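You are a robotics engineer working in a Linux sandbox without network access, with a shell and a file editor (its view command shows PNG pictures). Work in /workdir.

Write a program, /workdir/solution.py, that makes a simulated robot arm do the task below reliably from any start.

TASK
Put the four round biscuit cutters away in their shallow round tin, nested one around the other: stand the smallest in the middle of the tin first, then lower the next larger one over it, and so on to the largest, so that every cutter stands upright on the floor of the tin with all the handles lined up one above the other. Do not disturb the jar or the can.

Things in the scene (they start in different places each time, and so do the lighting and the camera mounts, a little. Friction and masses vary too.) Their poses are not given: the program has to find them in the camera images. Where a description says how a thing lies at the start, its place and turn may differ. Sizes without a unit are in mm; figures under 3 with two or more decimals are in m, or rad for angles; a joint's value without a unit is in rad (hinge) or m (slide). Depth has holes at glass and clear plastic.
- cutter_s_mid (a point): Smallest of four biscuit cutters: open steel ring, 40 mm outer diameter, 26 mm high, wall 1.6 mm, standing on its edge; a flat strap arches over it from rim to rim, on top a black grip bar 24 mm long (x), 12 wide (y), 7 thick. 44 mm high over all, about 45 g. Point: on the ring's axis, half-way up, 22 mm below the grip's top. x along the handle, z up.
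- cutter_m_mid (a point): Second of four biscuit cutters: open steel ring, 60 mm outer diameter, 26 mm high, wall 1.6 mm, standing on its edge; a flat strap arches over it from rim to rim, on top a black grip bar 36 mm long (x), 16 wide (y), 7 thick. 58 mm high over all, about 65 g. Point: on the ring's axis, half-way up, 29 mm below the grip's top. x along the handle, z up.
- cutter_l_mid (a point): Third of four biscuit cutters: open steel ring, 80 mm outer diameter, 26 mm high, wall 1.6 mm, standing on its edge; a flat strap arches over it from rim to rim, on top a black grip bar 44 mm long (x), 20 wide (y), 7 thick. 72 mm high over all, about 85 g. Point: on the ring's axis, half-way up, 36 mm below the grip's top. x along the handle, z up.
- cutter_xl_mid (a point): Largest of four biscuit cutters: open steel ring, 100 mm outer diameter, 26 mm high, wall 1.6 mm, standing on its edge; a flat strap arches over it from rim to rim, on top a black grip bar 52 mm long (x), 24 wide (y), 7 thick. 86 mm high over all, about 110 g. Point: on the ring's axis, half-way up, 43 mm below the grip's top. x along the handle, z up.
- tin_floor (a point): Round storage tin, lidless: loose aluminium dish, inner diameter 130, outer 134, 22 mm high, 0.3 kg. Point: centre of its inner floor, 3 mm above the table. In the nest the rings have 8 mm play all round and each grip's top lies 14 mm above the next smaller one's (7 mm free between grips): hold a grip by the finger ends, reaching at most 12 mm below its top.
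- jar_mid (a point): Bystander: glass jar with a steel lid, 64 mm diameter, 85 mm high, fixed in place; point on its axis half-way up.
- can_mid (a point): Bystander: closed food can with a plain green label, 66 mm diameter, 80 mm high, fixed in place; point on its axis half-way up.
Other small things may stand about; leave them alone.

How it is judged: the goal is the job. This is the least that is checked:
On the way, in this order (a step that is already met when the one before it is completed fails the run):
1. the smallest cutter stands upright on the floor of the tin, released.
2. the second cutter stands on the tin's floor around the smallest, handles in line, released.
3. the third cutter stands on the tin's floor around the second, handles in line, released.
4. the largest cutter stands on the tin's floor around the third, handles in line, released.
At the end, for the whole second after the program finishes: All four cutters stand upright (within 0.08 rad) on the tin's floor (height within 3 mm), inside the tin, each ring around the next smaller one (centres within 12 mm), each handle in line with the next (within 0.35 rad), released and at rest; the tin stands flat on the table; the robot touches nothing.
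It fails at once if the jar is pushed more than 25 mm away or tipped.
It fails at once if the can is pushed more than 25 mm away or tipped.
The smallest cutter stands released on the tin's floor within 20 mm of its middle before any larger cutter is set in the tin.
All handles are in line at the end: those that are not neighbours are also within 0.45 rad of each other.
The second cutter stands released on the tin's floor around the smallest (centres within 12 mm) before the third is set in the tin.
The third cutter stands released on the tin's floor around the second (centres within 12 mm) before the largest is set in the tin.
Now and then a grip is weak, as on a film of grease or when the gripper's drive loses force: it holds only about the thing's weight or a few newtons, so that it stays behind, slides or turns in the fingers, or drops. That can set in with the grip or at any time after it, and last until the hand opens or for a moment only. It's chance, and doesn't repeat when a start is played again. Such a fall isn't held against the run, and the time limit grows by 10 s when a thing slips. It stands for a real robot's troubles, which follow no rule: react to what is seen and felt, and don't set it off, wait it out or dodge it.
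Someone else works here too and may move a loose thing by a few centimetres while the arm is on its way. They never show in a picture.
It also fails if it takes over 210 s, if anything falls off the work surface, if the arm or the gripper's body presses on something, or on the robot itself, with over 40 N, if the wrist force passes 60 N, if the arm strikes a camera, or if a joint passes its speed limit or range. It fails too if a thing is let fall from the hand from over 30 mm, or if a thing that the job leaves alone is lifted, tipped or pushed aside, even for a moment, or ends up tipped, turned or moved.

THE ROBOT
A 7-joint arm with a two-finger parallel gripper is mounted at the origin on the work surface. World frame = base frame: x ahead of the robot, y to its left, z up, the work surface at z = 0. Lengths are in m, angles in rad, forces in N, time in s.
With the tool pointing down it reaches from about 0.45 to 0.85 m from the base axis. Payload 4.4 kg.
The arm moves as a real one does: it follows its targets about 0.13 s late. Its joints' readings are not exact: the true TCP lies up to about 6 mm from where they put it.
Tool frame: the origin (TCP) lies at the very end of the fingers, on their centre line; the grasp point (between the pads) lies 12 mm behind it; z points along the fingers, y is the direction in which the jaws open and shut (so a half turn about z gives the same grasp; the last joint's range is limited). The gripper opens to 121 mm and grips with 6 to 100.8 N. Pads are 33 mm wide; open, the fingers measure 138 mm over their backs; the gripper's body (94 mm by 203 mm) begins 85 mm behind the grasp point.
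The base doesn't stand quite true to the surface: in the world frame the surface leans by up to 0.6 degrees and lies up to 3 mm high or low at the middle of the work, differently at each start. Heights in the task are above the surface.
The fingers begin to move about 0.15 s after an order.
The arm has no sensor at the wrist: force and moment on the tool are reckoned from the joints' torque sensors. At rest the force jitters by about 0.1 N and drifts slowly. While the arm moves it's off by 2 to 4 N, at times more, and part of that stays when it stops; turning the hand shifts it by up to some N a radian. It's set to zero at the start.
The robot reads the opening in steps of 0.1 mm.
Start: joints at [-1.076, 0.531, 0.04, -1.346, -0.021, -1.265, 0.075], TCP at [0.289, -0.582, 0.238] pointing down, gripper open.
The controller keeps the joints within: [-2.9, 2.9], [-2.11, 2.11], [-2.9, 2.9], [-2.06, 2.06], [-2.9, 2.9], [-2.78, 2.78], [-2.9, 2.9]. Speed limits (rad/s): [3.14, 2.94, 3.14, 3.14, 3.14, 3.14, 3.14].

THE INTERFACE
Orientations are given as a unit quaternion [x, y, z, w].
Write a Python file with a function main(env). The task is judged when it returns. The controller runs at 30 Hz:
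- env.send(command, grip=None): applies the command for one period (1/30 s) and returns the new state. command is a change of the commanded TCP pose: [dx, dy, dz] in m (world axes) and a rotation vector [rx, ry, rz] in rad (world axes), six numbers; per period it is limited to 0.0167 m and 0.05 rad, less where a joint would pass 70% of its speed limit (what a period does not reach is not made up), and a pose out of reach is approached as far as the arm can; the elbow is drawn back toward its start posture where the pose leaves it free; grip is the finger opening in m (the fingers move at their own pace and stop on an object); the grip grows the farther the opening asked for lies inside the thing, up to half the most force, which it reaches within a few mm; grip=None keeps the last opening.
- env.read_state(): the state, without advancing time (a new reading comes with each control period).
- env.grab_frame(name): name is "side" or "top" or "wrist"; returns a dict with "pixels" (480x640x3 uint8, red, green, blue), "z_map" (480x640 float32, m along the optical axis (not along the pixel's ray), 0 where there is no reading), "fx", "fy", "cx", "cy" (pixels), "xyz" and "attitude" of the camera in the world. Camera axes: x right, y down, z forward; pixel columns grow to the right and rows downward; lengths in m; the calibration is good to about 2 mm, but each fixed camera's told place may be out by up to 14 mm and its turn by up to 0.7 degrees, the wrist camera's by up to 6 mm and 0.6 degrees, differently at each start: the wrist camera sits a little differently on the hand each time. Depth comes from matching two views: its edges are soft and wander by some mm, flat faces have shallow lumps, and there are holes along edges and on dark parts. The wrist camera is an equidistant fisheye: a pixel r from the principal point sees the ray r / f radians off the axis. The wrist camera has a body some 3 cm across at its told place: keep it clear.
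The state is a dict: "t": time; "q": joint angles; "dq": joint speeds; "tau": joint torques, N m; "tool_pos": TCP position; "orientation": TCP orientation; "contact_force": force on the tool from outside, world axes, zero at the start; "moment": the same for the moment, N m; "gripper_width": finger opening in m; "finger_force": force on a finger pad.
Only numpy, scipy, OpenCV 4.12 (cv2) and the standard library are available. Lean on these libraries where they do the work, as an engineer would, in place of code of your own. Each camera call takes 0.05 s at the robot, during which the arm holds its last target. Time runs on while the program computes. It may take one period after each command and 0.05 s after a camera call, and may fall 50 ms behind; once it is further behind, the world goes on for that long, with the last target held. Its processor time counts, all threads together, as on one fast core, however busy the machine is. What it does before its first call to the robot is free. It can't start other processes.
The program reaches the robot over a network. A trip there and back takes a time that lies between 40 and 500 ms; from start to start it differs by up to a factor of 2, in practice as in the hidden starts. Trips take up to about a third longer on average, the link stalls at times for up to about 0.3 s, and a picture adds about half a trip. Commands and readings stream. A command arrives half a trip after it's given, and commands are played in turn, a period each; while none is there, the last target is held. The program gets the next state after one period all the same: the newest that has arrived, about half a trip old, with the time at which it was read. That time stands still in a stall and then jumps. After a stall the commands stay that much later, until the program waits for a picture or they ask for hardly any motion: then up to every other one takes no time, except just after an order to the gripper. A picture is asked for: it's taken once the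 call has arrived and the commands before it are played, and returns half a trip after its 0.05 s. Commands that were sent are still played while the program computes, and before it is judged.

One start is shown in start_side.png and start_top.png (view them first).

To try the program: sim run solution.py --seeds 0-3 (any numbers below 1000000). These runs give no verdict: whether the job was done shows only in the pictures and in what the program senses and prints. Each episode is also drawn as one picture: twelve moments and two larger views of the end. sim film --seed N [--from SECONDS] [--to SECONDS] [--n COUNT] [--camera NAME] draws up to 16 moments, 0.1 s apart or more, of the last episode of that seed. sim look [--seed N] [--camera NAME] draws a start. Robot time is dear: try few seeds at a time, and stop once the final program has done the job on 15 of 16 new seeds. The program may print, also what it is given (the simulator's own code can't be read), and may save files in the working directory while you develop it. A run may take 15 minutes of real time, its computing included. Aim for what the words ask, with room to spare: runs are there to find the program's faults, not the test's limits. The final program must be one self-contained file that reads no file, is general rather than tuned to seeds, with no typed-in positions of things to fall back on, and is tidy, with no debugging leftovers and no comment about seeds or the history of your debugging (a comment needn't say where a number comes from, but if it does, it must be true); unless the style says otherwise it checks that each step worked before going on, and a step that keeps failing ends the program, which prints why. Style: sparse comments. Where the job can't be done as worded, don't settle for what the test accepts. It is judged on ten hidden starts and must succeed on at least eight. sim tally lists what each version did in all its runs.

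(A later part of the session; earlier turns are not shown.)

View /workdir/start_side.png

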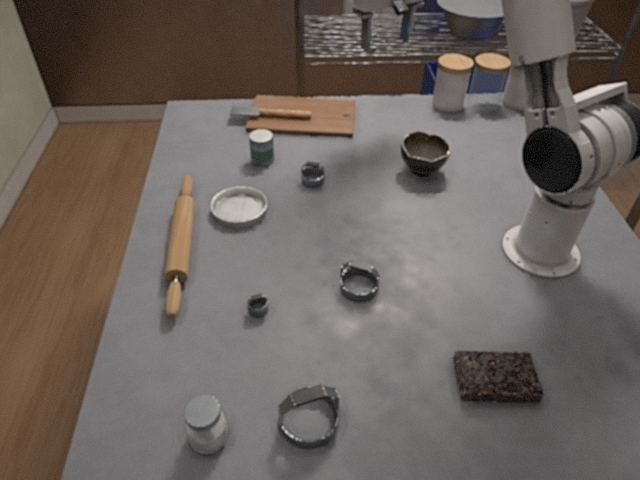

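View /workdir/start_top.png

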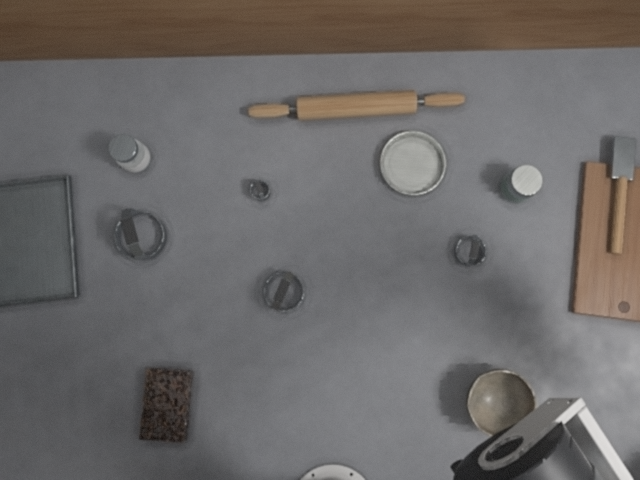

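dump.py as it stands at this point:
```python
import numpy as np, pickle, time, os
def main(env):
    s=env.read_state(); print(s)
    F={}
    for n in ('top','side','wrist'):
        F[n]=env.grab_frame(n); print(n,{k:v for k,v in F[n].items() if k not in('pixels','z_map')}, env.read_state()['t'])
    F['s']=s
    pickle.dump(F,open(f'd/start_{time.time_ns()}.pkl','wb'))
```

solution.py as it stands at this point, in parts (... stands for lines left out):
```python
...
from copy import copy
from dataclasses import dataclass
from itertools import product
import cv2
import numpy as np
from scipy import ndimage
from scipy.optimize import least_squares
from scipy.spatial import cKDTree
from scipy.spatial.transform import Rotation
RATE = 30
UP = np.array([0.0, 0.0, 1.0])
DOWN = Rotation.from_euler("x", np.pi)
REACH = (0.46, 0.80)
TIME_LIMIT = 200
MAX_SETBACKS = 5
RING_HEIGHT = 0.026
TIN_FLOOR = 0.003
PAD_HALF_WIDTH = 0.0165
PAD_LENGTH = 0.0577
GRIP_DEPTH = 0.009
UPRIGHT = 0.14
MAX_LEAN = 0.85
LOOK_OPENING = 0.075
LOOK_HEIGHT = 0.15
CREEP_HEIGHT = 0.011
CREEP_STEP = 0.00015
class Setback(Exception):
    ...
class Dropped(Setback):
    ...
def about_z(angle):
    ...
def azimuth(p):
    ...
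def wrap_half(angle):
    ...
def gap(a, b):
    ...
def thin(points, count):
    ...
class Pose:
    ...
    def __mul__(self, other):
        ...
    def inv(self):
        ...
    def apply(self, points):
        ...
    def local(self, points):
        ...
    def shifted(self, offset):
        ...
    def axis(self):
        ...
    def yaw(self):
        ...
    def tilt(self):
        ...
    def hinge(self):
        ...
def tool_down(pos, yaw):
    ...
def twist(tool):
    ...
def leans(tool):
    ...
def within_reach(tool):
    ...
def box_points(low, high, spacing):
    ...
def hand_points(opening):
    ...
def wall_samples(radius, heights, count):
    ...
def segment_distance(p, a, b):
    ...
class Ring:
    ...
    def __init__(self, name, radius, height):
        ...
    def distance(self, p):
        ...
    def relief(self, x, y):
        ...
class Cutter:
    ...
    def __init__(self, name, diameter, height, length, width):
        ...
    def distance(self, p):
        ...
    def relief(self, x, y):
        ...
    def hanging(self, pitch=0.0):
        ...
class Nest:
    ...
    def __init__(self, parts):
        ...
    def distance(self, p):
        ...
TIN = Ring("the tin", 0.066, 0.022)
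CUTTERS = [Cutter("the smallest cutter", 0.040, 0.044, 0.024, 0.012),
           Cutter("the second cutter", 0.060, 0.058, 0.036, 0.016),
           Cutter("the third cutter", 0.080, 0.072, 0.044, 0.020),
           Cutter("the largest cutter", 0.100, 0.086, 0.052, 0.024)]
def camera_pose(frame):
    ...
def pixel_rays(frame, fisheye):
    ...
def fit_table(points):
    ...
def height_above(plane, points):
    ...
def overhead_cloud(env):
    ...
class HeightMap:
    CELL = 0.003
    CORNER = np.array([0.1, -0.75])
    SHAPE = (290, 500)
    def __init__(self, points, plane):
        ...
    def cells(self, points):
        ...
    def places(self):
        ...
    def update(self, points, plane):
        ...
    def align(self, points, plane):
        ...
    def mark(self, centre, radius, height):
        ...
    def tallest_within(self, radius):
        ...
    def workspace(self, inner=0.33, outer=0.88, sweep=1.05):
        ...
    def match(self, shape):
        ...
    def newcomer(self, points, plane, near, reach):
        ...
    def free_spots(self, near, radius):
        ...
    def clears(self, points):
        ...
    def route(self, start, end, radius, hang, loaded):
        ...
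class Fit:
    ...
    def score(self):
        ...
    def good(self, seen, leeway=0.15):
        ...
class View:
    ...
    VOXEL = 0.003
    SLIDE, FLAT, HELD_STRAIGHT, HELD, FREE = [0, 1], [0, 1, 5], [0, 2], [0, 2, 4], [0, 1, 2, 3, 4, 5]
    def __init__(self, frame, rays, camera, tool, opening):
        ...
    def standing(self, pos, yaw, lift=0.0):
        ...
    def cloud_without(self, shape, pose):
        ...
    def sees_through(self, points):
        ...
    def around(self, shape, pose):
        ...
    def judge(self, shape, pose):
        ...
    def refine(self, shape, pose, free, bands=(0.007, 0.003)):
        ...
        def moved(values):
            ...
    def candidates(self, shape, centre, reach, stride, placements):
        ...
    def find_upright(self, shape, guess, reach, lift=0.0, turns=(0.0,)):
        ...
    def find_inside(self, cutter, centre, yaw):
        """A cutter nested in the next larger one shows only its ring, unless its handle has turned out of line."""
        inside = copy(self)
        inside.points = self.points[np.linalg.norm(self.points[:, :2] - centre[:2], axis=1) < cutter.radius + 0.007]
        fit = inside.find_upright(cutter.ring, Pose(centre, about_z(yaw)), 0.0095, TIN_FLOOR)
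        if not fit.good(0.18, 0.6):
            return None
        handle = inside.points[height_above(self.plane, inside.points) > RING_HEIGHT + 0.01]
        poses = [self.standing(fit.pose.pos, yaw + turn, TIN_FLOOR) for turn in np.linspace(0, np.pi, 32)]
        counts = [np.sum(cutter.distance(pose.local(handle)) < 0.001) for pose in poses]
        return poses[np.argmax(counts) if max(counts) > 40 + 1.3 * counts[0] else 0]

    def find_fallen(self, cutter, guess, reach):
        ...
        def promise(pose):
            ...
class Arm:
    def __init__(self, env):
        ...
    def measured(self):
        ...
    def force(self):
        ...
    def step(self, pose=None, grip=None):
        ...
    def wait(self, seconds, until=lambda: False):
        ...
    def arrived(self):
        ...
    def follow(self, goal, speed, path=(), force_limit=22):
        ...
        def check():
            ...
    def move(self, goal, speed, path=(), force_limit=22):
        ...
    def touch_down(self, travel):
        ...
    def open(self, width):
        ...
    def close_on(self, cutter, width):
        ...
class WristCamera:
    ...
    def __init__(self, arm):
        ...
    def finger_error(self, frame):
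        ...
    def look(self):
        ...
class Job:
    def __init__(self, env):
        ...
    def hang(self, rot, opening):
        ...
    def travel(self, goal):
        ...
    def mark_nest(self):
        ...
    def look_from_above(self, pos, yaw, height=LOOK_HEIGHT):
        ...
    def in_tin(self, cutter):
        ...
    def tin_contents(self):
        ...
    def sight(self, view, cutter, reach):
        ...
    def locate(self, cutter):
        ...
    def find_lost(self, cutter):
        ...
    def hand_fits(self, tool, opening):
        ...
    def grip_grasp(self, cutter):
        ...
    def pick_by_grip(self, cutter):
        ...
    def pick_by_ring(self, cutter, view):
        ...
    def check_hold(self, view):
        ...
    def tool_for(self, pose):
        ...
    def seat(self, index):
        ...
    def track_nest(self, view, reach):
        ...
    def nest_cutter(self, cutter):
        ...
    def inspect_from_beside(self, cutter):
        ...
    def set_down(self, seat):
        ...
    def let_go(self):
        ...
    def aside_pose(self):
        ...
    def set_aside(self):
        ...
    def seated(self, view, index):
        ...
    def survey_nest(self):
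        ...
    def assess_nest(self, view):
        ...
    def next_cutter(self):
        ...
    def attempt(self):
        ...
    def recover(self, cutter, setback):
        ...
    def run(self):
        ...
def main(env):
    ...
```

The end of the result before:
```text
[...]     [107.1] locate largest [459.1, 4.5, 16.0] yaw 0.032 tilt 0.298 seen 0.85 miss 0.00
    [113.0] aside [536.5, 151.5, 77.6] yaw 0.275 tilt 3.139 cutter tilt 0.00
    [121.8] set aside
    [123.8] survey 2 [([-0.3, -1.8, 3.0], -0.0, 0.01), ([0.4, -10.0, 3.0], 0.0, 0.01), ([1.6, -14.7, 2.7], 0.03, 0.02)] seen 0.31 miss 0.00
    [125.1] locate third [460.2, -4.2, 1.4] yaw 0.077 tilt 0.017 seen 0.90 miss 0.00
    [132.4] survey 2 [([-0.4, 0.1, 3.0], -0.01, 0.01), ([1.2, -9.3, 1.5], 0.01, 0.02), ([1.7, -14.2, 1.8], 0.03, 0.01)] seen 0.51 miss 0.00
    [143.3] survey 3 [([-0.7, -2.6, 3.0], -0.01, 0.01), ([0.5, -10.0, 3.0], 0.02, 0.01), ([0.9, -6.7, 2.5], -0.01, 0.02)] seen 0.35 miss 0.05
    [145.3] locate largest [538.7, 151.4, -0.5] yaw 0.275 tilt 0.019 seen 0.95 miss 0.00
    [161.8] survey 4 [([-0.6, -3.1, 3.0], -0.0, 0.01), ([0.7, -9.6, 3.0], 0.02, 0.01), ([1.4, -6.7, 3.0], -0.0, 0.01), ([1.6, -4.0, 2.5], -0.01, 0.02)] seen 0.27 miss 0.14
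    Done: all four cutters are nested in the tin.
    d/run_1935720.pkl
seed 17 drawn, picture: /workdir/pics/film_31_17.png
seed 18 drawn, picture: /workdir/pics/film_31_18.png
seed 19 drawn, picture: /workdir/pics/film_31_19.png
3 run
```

```bash
cd /workdir; sed -i 's/if not fit.good(0.18, 0.6):/if not fit.good(0.12, 1.0):/' solution.py
(cat solution.py; cat <<'E'
def main(env):
    j=Job(env);o=[]
    for sh in [TIN]+CUTTERS:
        keep=j.map.overhead.copy();s,p=j.map.match(sh)
        j.map.overhead[np.linalg.norm(j.map.places()-p.pos[:2],axis=2)<sh.radius+.02]=0
        s2,_=j.map.match(sh);j.map.overhead=keep
        o.append(f"{s:.2f}/{s2:.2f} r{np.hypot(*p.pos[:2]):.2f} a{azimuth(p.pos):+.2f}")
    print(' | '.join(o),np.round((j.camera.mount.pos-j.camera.told_mount.pos)*1e3,1))
E
) > dump.py; sim run dump.py --seeds 100-123 | grep -e '|' -e Err -e Trace
```

View /workdir/pics/film_31_18.png

```bash
cd /workdir; sed -n '1,/^class Arm/p' solution.py
```

```text
    0.75/0.24 r0.56 a-0.53 | 0.93/0.77 r0.53 a+0.45 | 0.96/0.80 r0.67 a+0.20 | 0.96/0.90 r0.49 a-0.03 | 0.96/0.88 r0.65 a-0.25 [ 4.6 -0.4  0.4]
    0.41/0.23 r0.66 a-0.42 | 0.93/0.80 r0.57 a+0.35 | 0.96/0.84 r0.47 a-0.57 | 0.96/0.88 r0.55 a+0.55 | 0.97/0.83 r0.58 a+0.09 [ 3.6 -1.3  1.8]
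    0.79/0.23 r0.54 a-0.18 | 0.93/0.73 r0.64 a+0.37 | 0.90/0.86 r0.68 a+0.50 | 0.96/0.87 r0.70 a-0.15 | 0.95/0.81 r0.51 a-0.72 [-1.8 -0.1 -4.9]
    0.73/0.25 r0.66 a+0.28 | 0.95/0.77 r0.42 a-0.42 | 0.98/0.85 r0.46 a+0.03 | 0.94/0.89 r0.56 a+0.60 | 0.95/0.78 r0.63 a-0.08 [ 3.5 -3.6  0.1]
    0.79/0.23 r0.47 a+0.10 | 0.95/0.79 r0.55 a-0.19 | 0.92/0.85 r0.57 a+0.76 | 0.93/0.91 r0.62 a-0.56 | 0.96/0.80 r0.59 a+0.44 [3.7 0.6 2.2]
    0.73/0.26 r0.57 a+0.51 | 0.92/0.76 r0.54 a-0.42 | 0.96/0.84 r0.67 a+0.25 | 0.96/0.89 r0.48 a-0.01 | 0.95/0.84 r0.64 a-0.24 [-0.3 -5.9  1.4]
    0.76/0.24 r0.56 a+0.64 | 0.90/0.77 r0.71 a+0.24 | 0.95/0.85 r0.70 a-0.16 | 0.96/0.88 r0.45 a+0.15 | 0.96/0.79 r0.58 a-0.82 [ 0.6 -1.4  2.2]
    0.73/0.20 r0.49 a+0.71 | 0.96/0.75 r0.55 a+0.11 | 0.90/0.85 r0.72 a-0.37 | 0.93/0.87 r0.46 a-0.58 | 0.96/0.74 r0.52 a-0.27 [ 0.7 -2.1 -2.4]
    0.71/0.22 r0.56 a-0.50 | 0.96/0.78 r0.46 a-0.08 | 0.95/0.85 r0.65 a-0.29 | 0.96/0.88 r0.63 a+0.20 | 0.95/0.83 r0.54 a+0.52 [ 4.3 -0.2  2.3]
    0.73/0.26 r0.52 a-0.59 | 0.91/0.77 r0.53 a+0.76 | 0.96/0.86 r0.60 a+0.23 | 0.96/0.89 r0.47 a-0.32 | 0.94/0.80 r0.65 a-0.37 [-0.9 -6.5  0.9]
    0.80/0.23 r0.62 a+0.26 | 0.92/0.79 r0.50 a+0.57 | 0.94/0.80 r0.54 a-0.52 | 0.97/0.90 r0.43 a+0.06 | 0.95/0.85 r0.60 a-0.25 [ 4.3 -0.9  2.4]
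    0.77/0.25 r0.52 a+0.47 | 0.90/0.75 r0.55 a-0.60 | 0.97/0.83 r0.49 a-0.09 | 0.95/0.87 r0.63 a-0.28 | 0.98/0.82 r0.64 a+0.22 [ 2.4 -1.8  1. ]
    0.74/0.24 r0.64 a+0.18 | 0.95/0.76 r0.53 a+0.02 | 0.93/0.86 r0.52 a-0.49 | 0.93/0.89 r0.62 a+0.53 | 0.96/0.69 r0.63 a-0.12 [-0.1 -4.2  1.3]
    0.74/0.26 r0.68 a+0.38 | 0.93/0.77 r0.54 a-0.52 | 0.96/0.86 r0.52 a+0.10 | 0.94/0.90 r0.57 a+0.57 | 0.96/0.80 r0.61 a-0.29 [-4.4 -1.7 -0.4]
    0.75/0.22 r0.61 a+0.53 | 0.93/0.79 r0.65 a-0.30 | 0.93/0.84 r0.66 a-0.67 | 0.93/0.83 r0.61 a+0.30 | 0.95/0.76 r0.52 a-0.11 [ 2.3 -0.7 -3.2]
    0.76/0.23 r0.65 a-0.27 | 0.94/0.81 r0.66 a+0.27 | 0.94/0.84 r0.54 a-0.50 | 0.97/0.89 r0.44 a-0.06 | 0.94/0.83 r0.53 a+0.54 [-2.3 -0.3 -6.4]
    0.73/0.27 r0.71 a-0.24 | 0.95/0.77 r0.60 a+0.54 | 0.93/0.83 r0.62 a+0.36 | 0.94/0.86 r0.56 a-0.63 | 0.98/0.82 r0.56 a-0.17 [-4.2  2.4 -1.4]
    0.75/0.23 r0.59 a+0.18 | 0.91/0.80 r0.60 a-0.36 | 0.92/0.83 r0.55 a+0.73 | 0.97/0.87 r0.42 a+0.22 | 0.97/0.87 r0.52 a-0.12 [-2.  -1.1 -4.2]
    0.76/0.24 r0.55 a-0.45 | 0.95/0.76 r0.65 a-0.24 | 0.97/0.86 r0.47 a-0.06 | 0.95/0.90 r0.55 a+0.57 | 0.96/0.81 r0.65 a+0.25 [ 0.   1.2 -1.8]
    0.79/0.25 r0.47 a-0.24 | 0.91/0.78 r0.55 a-0.50 | 0.91/0.84 r0.61 a+0.78 | 0.95/0.89 r0.71 a-0.01 | 0.93/0.81 r0.60 a+0.43 [ 7.2 -2.3  2.2]
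    0.80/0.23 r0.48 a-0.02 | 0.95/0.79 r0.64 a+0.17 | 0.95/0.87 r0.57 a+0.49 | 0.92/0.89 r0.58 a-0.57 | 0.95/0.81 r0.65 a-0.29 [-0.6  2.2 -1.3]
    0.74/0.23 r0.64 a+0.19 | 0.91/0.77 r0.50 a+0.48 | 0.96/0.83 r0.46 a+0.02 | 0.94/0.89 r0.66 a-0.26 | 0.94/0.79 r0.55 a-0.57 [-2.6 -4.4  2.9]
    0.74/0.23 r0.57 a+0.55 | 0.93/0.78 r0.56 a-0.56 | 0.94/0.85 r0.62 a+0.25 | 0.95/0.88 r0.65 a-0.28 | 0.96/0.82 r0.47 a-0.01 [ 2.3 -1.7 -3.7]
    0.73/0.22 r0.64 a-0.22 | 0.92/0.72 r0.49 a+0.56 | 0.95/0.86 r0.47 a+0.03 | 0.95/0.89 r0.48 a-0.66 | 0.97/0.78 r0.58 a+0.15 [ 1.8 -0.   1.7]
```

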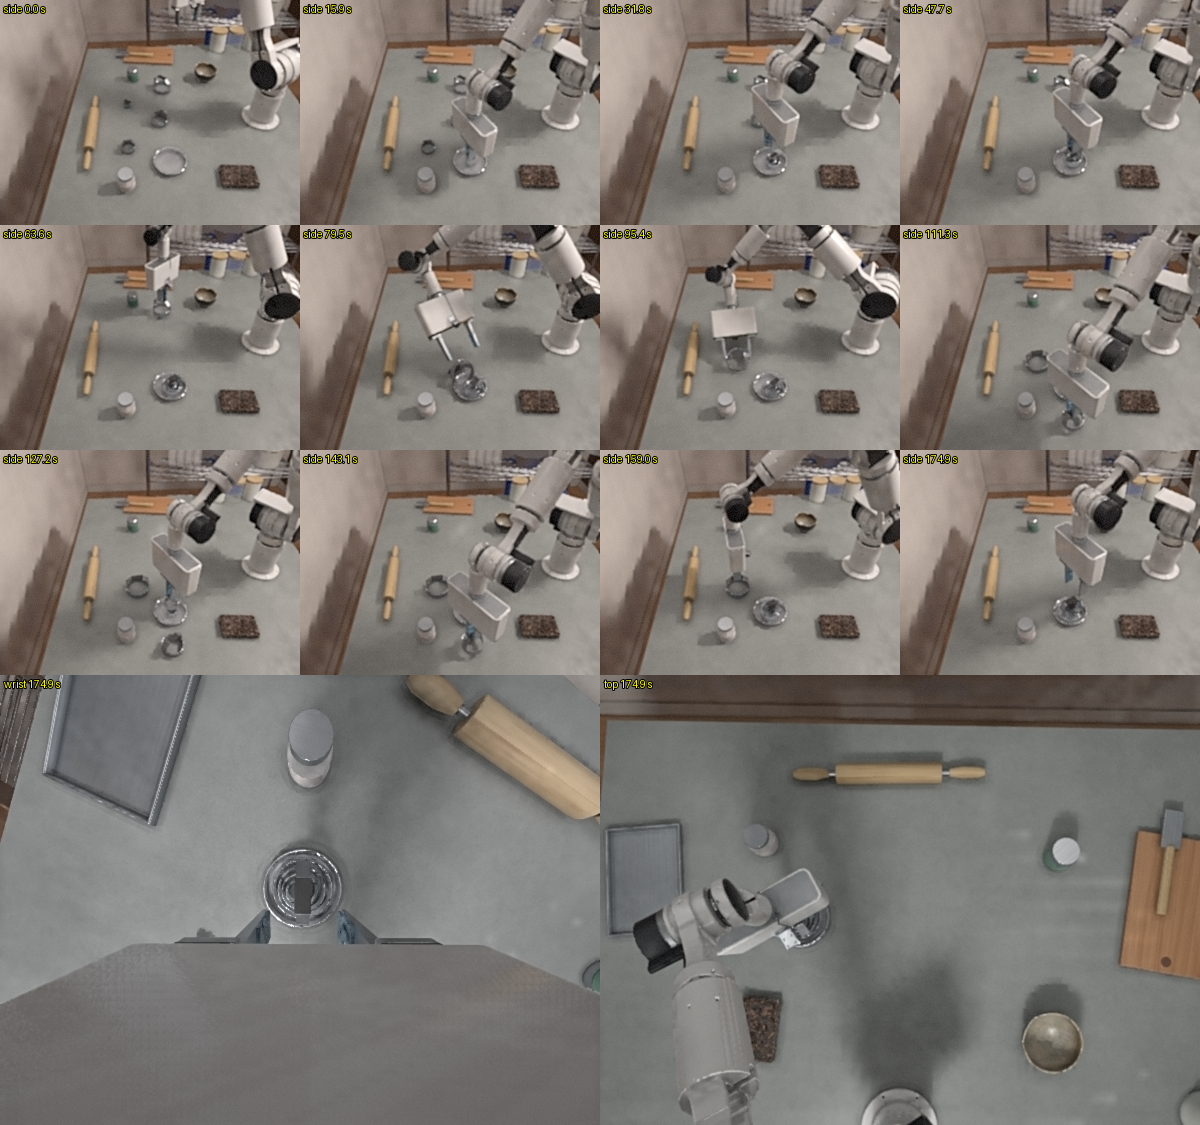

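```text
"""Nest four biscuit cutters in their tin.

The overhead camera gives rough places. The wrist camera, calibrated against the
fingers, gives exact poses by fitting shape models to its depth image.
"""
from copy import copy
from dataclasses import dataclass
from itertools import product

import cv2
import numpy as np
from scipy import ndimage
from scipy.optimize import least_squares
from scipy.spatial import cKDTree
from scipy.spatial.transform import Rotation

RATE = 30
UP = np.array([0.0, 0.0, 1.0])
DOWN = Rotation.from_euler("x", np.pi)
REACH = (0.46, 0.80)
TIME_LIMIT = 200
MAX_SETBACKS = 5

RING_HEIGHT = 0.026
TIN_FLOOR = 0.003
PAD_HALF_WIDTH = 0.0165
PAD_LENGTH = 0.0577
GRIP_DEPTH = 0.009
UPRIGHT = 0.14
MAX_LEAN = 0.85
LOOK_OPENING = 0.075
LOOK_HEIGHT = 0.15
CREEP_HEIGHT = 0.011
CREEP_STEP = 0.00015


class Setback(Exception):
    """A step failed and may be tried again."""


class Dropped(Setback):
    """The cutter has left the fingers."""


def about_z(angle):
    return Rotation.from_rotvec(angle * UP)


def azimuth(p):
    return np.arctan2(p[..., 1], p[..., 0])


def wrap_half(angle):
    return (angle + np.pi / 2) % np.pi - np.pi / 2


def gap(a, b):
    return np.linalg.norm(a[:2] - b[:2])


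def thin(points, count):
    return points[:: len(points) // count + 1]


@dataclass
class Pose:
    pos: np.ndarray
    rot: Rotation

    def __mul__(self, other):
        return Pose(self.apply(other.pos), self.rot * other.rot)

    def inv(self):
        return Pose(-self.rot.inv().apply(self.pos), self.rot.inv())

    def apply(self, points):
        return points @ self.rot.as_matrix().T + self.pos

    def local(self, points):
        return (points - self.pos) @ self.rot.as_matrix()

    def shifted(self, offset):
        return Pose(self.pos + offset, self.rot)

    @property
    def axis(self):
        return self.rot.as_matrix()[:, 2]

    @property
    def yaw(self):
        return azimuth(self.rot.as_matrix()[:, 0])

    @property
    def tilt(self):
        return np.arccos(np.clip(self.axis[2], -1, 1))

    @property
    def hinge(self):
        """Level axis about which a turn by `tilt` stands the pose upright."""
        return about_z(azimuth(self.axis)).apply([0, -1, 0])


def tool_down(pos, yaw):
    """Downward tool pose, in whichever half turn is nearer the middle of the last joint's range."""
    return Pose(pos, about_z(azimuth(pos) + wrap_half(yaw - azimuth(pos))) * DOWN)


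def twist(tool):
    """Rotation vector of the tool, counted from pointing down with x away from the base."""
    return (about_z(-azimuth(tool.pos)) * tool.rot * DOWN.inv()).as_rotvec()


def leans(tool):
    return tool.tilt < np.pi - 0.3


def within_reach(tool):
    outward = tool.axis @ about_z(azimuth(tool.pos)).apply([1, 0, 0])
    return 0.39 < gap(tool.pos, 0.3 * tool.axis) < 0.82 and outward < 0.45 and abs(twist(tool)[2]) < 2


def box_points(low, high, spacing):
    edges = [np.linspace(a, b, int((b - a) / spacing) + 2) for a, b in zip(low, high)]
    return np.stack(np.meshgrid(*edges), -1).reshape(-1, 3)


def hand_points(opening):
    """Fingers, then body, camera and wrist with a margin, in the tool frame."""
    finger = box_points([-PAD_HALF_WIDTH, opening / 2, -0.08], [PAD_HALF_WIDTH, opening / 2 + 0.01, 0], 0.005)
    return np.vstack([finger, finger * [1, -1, 1],
                      box_points([-0.052, -0.11, -0.2], [0.052, 0.11, -0.09], 0.015),
                      box_points([-0.065, -0.065, -0.35], [0.09, 0.065, -0.185], 0.025)])


# Shapes have their origin at the middle of their underside.

def wall_samples(radius, heights, count):
    a, z = np.meshgrid(np.linspace(0, 2 * np.pi, count, endpoint=False), heights)
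    return np.c_[radius * np.cos(a.ravel()), radius * np.sin(a.ravel()), z.ravel()]


def segment_distance(p, a, b):
    along = np.clip((p - a) @ (b - a) / ((b - a) @ (b - a)), 0, 1)
    return np.linalg.norm(p - a - along[:, None] * (b - a), axis=1)


class Ring:
    yaws = [0.0]

    def __init__(self, name, radius, height):
        self.name, self.radius, self.height = name, radius, height
        self.samples = wall_samples(radius, [height - 0.009, height - 0.003], 48)

    def distance(self, p):
        beyond = np.maximum(np.abs(p[:, 2] - self.height / 2) - self.height / 2, 0)
        return np.hypot(np.hypot(p[:, 0], p[:, 1]) - self.radius, beyond)

    def relief(self, x, y):
        """Heights as the overhead camera reads them: a thin wall shows at about half its height."""
        return self.height / 2 * (np.abs(np.hypot(x, y) - self.radius) < 0.003)


class Cutter:
    yaws = np.linspace(0, np.pi, 18, endpoint=False)

    def __init__(self, name, diameter, height, length, width):
        self.name, self.diameter, self.height, self.width = name, diameter, height, width
        self.radius = diameter / 2 - 0.0008
        self.ring = Ring(name, self.radius, RING_HEIGHT)
        shoulder = RING_HEIGHT + 0.7 * (height - 0.007 - RING_HEIGHT)
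        self.arch = np.array([[0, height], [length / 2 - 0.001, height],
                              [diameter / 2, shoulder], [diameter / 2 - 0.0005, RING_HEIGHT]])
        # Depth edges are soft, so the grip and the strap look a little narrower than they are.
        self.half_widths = width / 2 - np.array([0.001, 0.0025, 0.0025])
        handle = [[side * x, edge * (half - 0.001), z]
                  for a, b, half in zip(self.arch[:2], self.arch[1:], self.half_widths)
                  for x, z in np.linspace(a, b, 8)[1::2]
                  for side in (-1, 1) for edge in (-1, 0, 1)]
        self.samples = np.r_[handle, wall_samples(self.radius, [0.010, 0.021], 24)]
        self.outline = np.r_[handle, wall_samples(diameter / 2, [0, RING_HEIGHT], 36)]

    def distance(self, p):
        profile = np.c_[np.abs(p[:, 0]), p[:, 2]]
        parts = [np.hypot(segment_distance(profile, a, b), np.maximum(np.abs(p[:, 1]) - half, 0))
                 for a, b, half in zip(self.arch, self.arch[1:], self.half_widths)]
        return np.min(parts + [self.ring.distance(p)], axis=0)

    def relief(self, x, y):
        handle = np.interp(np.abs(x), *self.arch[:3].T, right=0) * (np.abs(y) < self.width / 2)
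        return np.maximum(self.ring.relief(x, y), handle)

    def hanging(self, pitch=0.0):
        """Pose in the tool frame when held by the grip."""
        rot = Rotation.from_euler("y", pitch) * DOWN
        return Pose(-rot.apply((self.height - GRIP_DEPTH) * UP), rot)


class Nest:
    """The tin and the cutters in it as one rigid shape."""

    def __init__(self, parts):
        self.parts = parts
        self.radius = max(shape.radius for shape, _ in parts)
        self.height = max(shape.height for shape, _ in parts)
        self.samples = np.vstack([pose.apply(shape.samples) for shape, pose in parts])

    def distance(self, p):
        return np.min([shape.distance(pose.local(p)) for shape, pose in self.parts], axis=0)


TIN = Ring("the tin", 0.066, 0.022)
CUTTERS = [Cutter("the smallest cutter", 0.040, 0.044, 0.024, 0.012),
           Cutter("the second cutter", 0.060, 0.058, 0.036, 0.016),
           Cutter("the third cutter", 0.080, 0.072, 0.044, 0.020),
           Cutter("the largest cutter", 0.100, 0.086, 0.052, 0.024)]


def camera_pose(frame):
    return Pose(np.array(frame["xyz"]), Rotation.from_quat(frame["attitude"]))


def pixel_rays(frame, fisheye):
    v, u = np.indices(frame["z_map"].shape)
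    x, y = (u - frame["cx"]) / frame["fx"], (v - frame["cy"]) / frame["fy"]
    angle = np.maximum(np.hypot(x, y), 1e-9)
    stretch = np.tan(angle) / angle if fisheye else 1.0
    return np.dstack([x * stretch, y * stretch, np.ones_like(x)])


def fit_table(points):
    """Coefficients of the table's plane z = ax + by + c."""
    points = thin(points[np.abs(points[:, 2]) < 0.04], 6000)
    if len(points) < 100:
        raise Setback("the table is not in view")
    design = np.c_[points[:, :2], np.ones(len(points))]
    plane = np.array([0, 0, np.percentile(points[:, 2], 35)])
    for band in (0.006, 0.004, 0.003, 0.002, 0.0015):
        flat = np.abs(design @ plane - points[:, 2]) < band
        plane = np.linalg.lstsq(design[flat], points[flat, 2], rcond=None)[0]
    return plane


def height_above(plane, points):
    return points[..., 2] - points[..., :2] @ plane[:2] - plane[2]


def overhead_cloud(env):
    frame = env.grab_frame("top")
    points = camera_pose(frame).apply((pixel_rays(frame, False) * frame["z_map"][..., None])[frame["z_map"] > 0])
    radius = np.hypot(points[:, 0], points[:, 1])
    return points, fit_table(points[(radius > 0.3) & (radius < REACH[1]) & (np.abs(azimuth(points)) < 0.9)])


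class HeightMap:
    CELL = 0.003
    CORNER = np.array([0.1, -0.75])
    SHAPE = (290, 500)

    def __init__(self, points, plane):
        self.heights = np.zeros(self.SHAPE, np.float32)
        self.update(points, plane)
        self.overhead = cv2.GaussianBlur(self.heights, (0, 0), 0.8)

    def cells(self, points):
        index = np.floor((points[..., :2] - self.CORNER) / self.CELL).astype(int)
        return tuple(np.moveaxis(np.clip(index, 0, np.array(self.SHAPE) - 1), -1, 0))

    def places(self):
        return (np.dstack(np.indices(self.SHAPE)) + 0.5) * self.CELL + self.CORNER

    def update(self, points, plane):
        heights = height_above(plane, points)
        keep = heights < 0.2
        cells = self.cells(points[keep])
        self.heights[cells] = 0
        np.maximum.at(self.heights, cells, heights[keep].astype(np.float32))

    def align(self, points, plane):
        """Shift the map onto points from the wrist camera; returns the shift."""
        raised = thin(points[height_above(plane, points) > 0.015], 2000)
        heights = height_above(plane, raised)
        steps = np.mgrid[-10:11, -10:11, 0:1].reshape(3, -1).T
        misfit = [np.abs(self.overhead[self.cells(raised - step * self.CELL)] - heights).sum() for step in steps]
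        best = steps[np.argmin(misfit)]
        self.heights = ndimage.shift(self.heights, best[:2], order=0)
        return best * self.CELL

    def mark(self, centre, radius, height):
        self.heights[np.linalg.norm(self.places() - centre[:2], axis=2) < radius] = height

    def tallest_within(self, radius):
        size = 2 * int(radius / self.CELL) + 1
        disc = cv2.getStructuringElement(cv2.MORPH_ELLIPSE, (size, size))
        return cv2.dilate(cv2.medianBlur(self.heights, 3), disc)

    def workspace(self, inner=0.33, outer=0.88, sweep=1.05):
        places = self.places()
        radius = np.linalg.norm(places, axis=2)
        return (radius > inner) & (radius < outer) & (np.abs(azimuth(places)) < sweep)

    def match(self, shape):
        """Best upright match of the shape in the overhead picture: (correlation, pose)."""
        n = int((shape.radius + 0.012) / self.CELL)
        x, y = np.mgrid[-n:n + 1, -n:n + 1] * self.CELL
        allowed = self.workspace()[n:-n, n:-n]
        places = self.places()[n:-n, n:-n]
        found = []
        for yaw in shape.yaws:
            c, s = np.cos(yaw), np.sin(yaw)
            template = cv2.GaussianBlur(shape.relief(c * x + s * y, c * y - s * x).astype(np.float32), (0, 0), 0.8)
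            score = cv2.matchTemplate(self.overhead, template, cv2.TM_CCOEFF_NORMED)
            gain = cv2.matchTemplate(self.overhead, template, cv2.TM_CCOEFF) / (template.var() * template.size)
            score = np.where(allowed, score - 0.5 * np.maximum(np.abs(gain - 0.9) - 0.2, 0), -1)
            best = np.unravel_index(score.argmax(), score.shape)
            found.append((score[best], Pose(np.r_[places[best], 0], about_z(yaw))))
        return max(found, key=lambda f: f[0])

    def newcomer(self, points, plane, near, reach):
        """Where the points show something that is not on the map, or None."""
        new = HeightMap(points, plane).heights > self.tallest_within(0.012) + 0.012
        distance = np.linalg.norm(self.places() - near[:2], axis=2)
        share = ndimage.gaussian_filter(1.0 * (new & self.workspace(sweep=1.2)), 6) * np.exp(-(distance / reach) ** 2)
        best = np.unravel_index(share.argmax(), self.SHAPE)
        return np.r_[self.places()[best], 0] if share[best] > 0.08 else None

    def free_spots(self, near, radius):
        free = (self.tallest_within(radius + 0.04) < 0.009) & self.workspace(0.5, 0.72, 0.7)
        places = self.places()[::5, ::5][free[::5, ::5]]
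        return places[np.argsort(np.linalg.norm(places - near[:2], axis=1))]

    def clears(self, points):
        below = ndimage.maximum_filter(self.heights, 3)[self.cells(points)]
        return np.all((points[:, 2] > below + 0.002) | (below < 0.006))

    def route(self, start, end, radius, hang, loaded):
        """TCP path that clears everything by `hang` and a margin; a load goes round things where it can."""
        tallest = self.tallest_within(radius + 0.035)
        s = np.linspace(0, 1, 50)
        angle = np.interp(s, [0, 1], [azimuth(start), azimuth(end)])
        ends = [np.hypot(*start[:2]), np.hypot(*end[:2])]
        widest = min(0.24, gap(start, end)) if loaded else 0
        options = []
        for bulge in np.linspace(-widest, widest, 17):
            for skew in np.linspace(-widest, widest, 9) / 2:
                r = np.interp(s, [0, 1], ends) + bulge * np.sin(np.pi * s) + skew * np.sin(2 * np.pi * s)
                r = np.clip(r, min(REACH[0], *ends), max(REACH[1], *ends))
                xy = np.c_[r * np.cos(angle), r * np.sin(angle)]
                steps = np.linalg.norm(np.diff(xy, axis=0), axis=1)
                below = tallest[self.cells(xy)]
                options.append((steps @ (1 + 80 * below[1:]), xy, steps, below))
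        _, xy, steps, below = min(options, key=lambda o: o[0])
        need = below + hang + 0.022
        need[0], need[-1] = max(need[0], start[2]), max(need[-1], end[2])
        run = np.r_[0, np.cumsum(steps)]
        z = np.max(need - 0.8 * np.abs(run[:, None] - run), axis=1)
        return np.c_[xy, z]


@dataclass
class Fit:
    pose: Pose
    seen: float  # share of the model that depth points confirm
    missing: float  # share of the model that the camera sees through
    explained: int  # depth points that lie on the model

    @property
    def score(self):
        return self.explained * (1 - 4 * self.missing)

    def good(self, seen, leeway=0.15):
        return self.seen >= seen and self.missing <= leeway * self.seen


class View:
    """One wrist depth image in the world frame."""
    VOXEL = 0.003
    SLIDE, FLAT, HELD_STRAIGHT, HELD, FREE = [0, 1], [0, 1, 5], [0, 2], [0, 2, 4], [0, 1, 2, 3, 4, 5]

    def __init__(self, frame, rays, camera, tool, opening):
        self.frame, self.camera, self.tool = frame, camera, tool
        depth = frame["z_map"]
        self.world = camera.apply(rays * depth[..., None])
        x, y, z = np.moveaxis(tool.local(self.world), -1, 0)
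        back = np.abs(y) - opening / 2
        fingers = (np.abs(x) < 0.021) & (back > -0.001) & (back < 0.018) & (z < 0.003)
        hand = (depth > 0) & (fingers | (z < -0.05) & (np.abs(x) < 0.07) & (np.abs(y) < 0.13))
        self.valid = (depth > 0) & ~ndimage.maximum_filter(hand, 7)
        self.cloud = self.world[self.valid]
        self.plane = fit_table(self.cloud[np.linalg.norm(self.cloud[:, :2] - tool.pos[:2], axis=1) < 0.2])
        self.points = self.cloud[height_above(self.plane, self.cloud) > 0.007]
        self.nearest = cv2.erode(np.where(depth > 0, depth, 9).astype(np.float32), np.ones((3, 3), np.uint8))
        self.nearest[self.nearest == 9] = 0

    def standing(self, pos, yaw, lift=0.0):
        """Upright pose on the table, or `lift` above it."""
        lean = Rotation.from_rotvec([self.plane[1], -self.plane[0], 0])
        return Pose(pos + (lift - height_above(self.plane, pos)) * UP, lean * about_z(yaw))

    def cloud_without(self, shape, pose):
        own = self.valid & (height_above(self.plane, self.world) > 0.007)
        own[own] = shape.distance(pose.local(self.world[own])) < 0.004
        return self.world[self.valid & ~ndimage.maximum_filter(own, 7)]

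    def sees_through(self, points):
        x, y, z = self.camera.local(points).T
        r = np.maximum(np.hypot(x, y), 1e-9)
        shrink = np.arctan2(r, z) / r
        u = np.round(self.frame["cx"] + self.frame["fx"] * x * shrink).astype(int)
        v = np.round(self.frame["cy"] + self.frame["fy"] * y * shrink).astype(int)
        rows, columns = self.nearest.shape
        inside = (u >= 0) & (u < columns) & (v >= 0) & (v < rows)
        return inside & (self.nearest[v * inside, u * inside] > z + 0.004)

    def around(self, shape, pose):
        middle = pose.apply(shape.height / 2 * UP)
        extent = np.hypot(shape.radius, shape.height / 2) + 0.01
        return self.points[np.linalg.norm(self.points - middle, axis=1) < extent]

    def judge(self, shape, pose):
        samples, points = pose.apply(shape.samples), self.around(shape, pose)
        seen = cKDTree(points).query(samples, distance_upper_bound=0.003)[0] < np.inf
        return Fit(pose, seen.mean(), (self.sees_through(samples) & ~seen).mean(),
                   np.sum(shape.distance(pose.local(points)) < 0.0012))

    def refine(self, shape, pose, free, bands=(0.007, 0.003)):
        """Robust fit of the freedoms `free`, out of x, y, z, roll, pitch and yaw."""
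        def moved(values):
            change = np.zeros(6)
            change[free] = values
            return pose * Pose(change[:3] / 1000, Rotation.from_rotvec(change[3:] / 30))

        points = thin(self.around(shape, pose), 5000)
        for band in bands:
            near = thin(points[shape.distance(pose.local(points)) < band], 1500)
            if len(near) < 30:
                break
            pose = moved(least_squares(lambda v: 1000 * shape.distance(moved(v).local(near)), np.zeros(len(free)),
                                       loss="cauchy", f_scale=300 * band, ftol=1e-4, max_nfev=20).x)
        return self.judge(shape, pose)

    def candidates(self, shape, centre, reach, stride, placements):
        """Slide each placement (rotation, lift) over a grid of evidence; returns poses, the best first."""
        offsets = np.array([rot.apply(shape.samples) + lift * UP for rot, lift in placements])
        offsets = np.round(offsets / self.VOXEL).astype(int)
        steps = int(reach / self.VOXEL) // stride
        half = steps * stride + np.abs(offsets[..., :2]).max()
        size = (2 * half + 1, 2 * half + 1, offsets[..., 2].max() + 2)
        corner = self.standing(centre, 0).pos - self.VOXEL * np.array([half, half, 0])
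        index = np.round((self.points - corner) / self.VOXEL).astype(int)
        solid = np.zeros(size, bool)
        solid[tuple(index[np.all((index >= 0) & (index < size), axis=1)].T)] = True
        empty = self.sees_through(corner + self.VOXEL * np.indices(size).reshape(3, -1).T).reshape(size)
        evidence = np.where(ndimage.maximum_filter(solid, 3), 1 + solid, -1 * empty).astype(np.int8)
        strides = np.array([size[1] * size[2], size[2], 1])
        span = half + stride * np.arange(-steps, steps + 1)
        spots = np.stack(np.meshgrid(span, span, [0]), -1).reshape(-1, 3)
        found = []
        for (rot, lift), offset in zip(placements, offsets @ strides):
            votes = evidence.take((spots @ strides)[:, None] + offset, mode="clip").sum(axis=1)
            found.append((votes.max(), Pose(corner + self.VOXEL * spots[votes.argmax()] + lift * UP, rot)))
        return [pose for _, pose in sorted(found, key=lambda f: -f[0])]

    def find_upright(self, shape, guess, reach, lift=0.0, turns=(0.0,)):
        placements = [(about_z(guess.yaw + turn), lift) for turn in turns]
        best = self.candidates(shape, guess.pos, reach, 1, placements)[0]
        return self.refine(shape, self.standing(best.pos, best.yaw, lift), self.FLAT if len(turns) > 1 else self.SLIDE)

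    def find_inside(self, cutter, centre, yaw):
        """A cutter nested in the next larger one shows only its ring, unless its handle has turned out of line."""
        inside = copy(self)
        inside.points = self.points[np.linalg.norm(self.points[:, :2] - centre[:2], axis=1) < cutter.radius + 0.007]
        fit = inside.find_upright(cutter.ring, Pose(centre, about_z(yaw)), 0.0095, TIN_FLOOR)
        if not fit.good(0.12, 1.0):
            return None
        handle = inside.points[height_above(self.plane, inside.points) > RING_HEIGHT + 0.01]
        poses = [self.standing(fit.pose.pos, yaw + turn, TIN_FLOOR) for turn in np.linspace(0, np.pi, 32)]
        counts = [np.sum(cutter.distance(pose.local(handle)) < 0.001) for pose in poses]
        return poses[np.argmax(counts) if max(counts) > 40 + 1.3 * counts[0] else 0]

    def find_fallen(self, cutter, guess, reach):
        placements = []
        for tilt in np.radians([0, 14, 28, 46, 68, 90, 108, 126, 150, 180]):
            for heading in np.linspace(0, 2 * np.pi, int(20 * np.sin(tilt)) + 1, endpoint=False):
                for spin in cutter.yaws[::2]:
                    rot = Rotation.from_euler("ZYZ", [heading, tilt, spin - heading])
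                    rest = -rot.apply(cutter.outline)[:, 2].min()
                    propped = (0.002, 0.01, 0.018, 0.026) if tilt < MAX_LEAN else (0.002,)
                    placements += [(rot, rest + lift) for lift in propped]
        distance = np.linalg.norm(self.points[:, :2] - guess.pos[:2], axis=1)
        points = thin(self.points[distance < reach + cutter.radius], 800)

        def promise(pose):
            near = np.maximum(1 - cutter.distance(pose.local(points)) / 0.004, 0).sum()
            return near * (1 - 1.5 * self.sees_through(pose.apply(cutter.samples)).mean())

        starts = sorted(self.candidates(cutter, guess.pos, reach, 2, placements)[:800], key=promise)[-10:]
        best = max((self.refine(cutter, pose, self.FREE, (0.006,)) for pose in starts), key=lambda fit: fit.score)
        return self.refine(cutter, best.pose, self.FREE)


class Arm:
```

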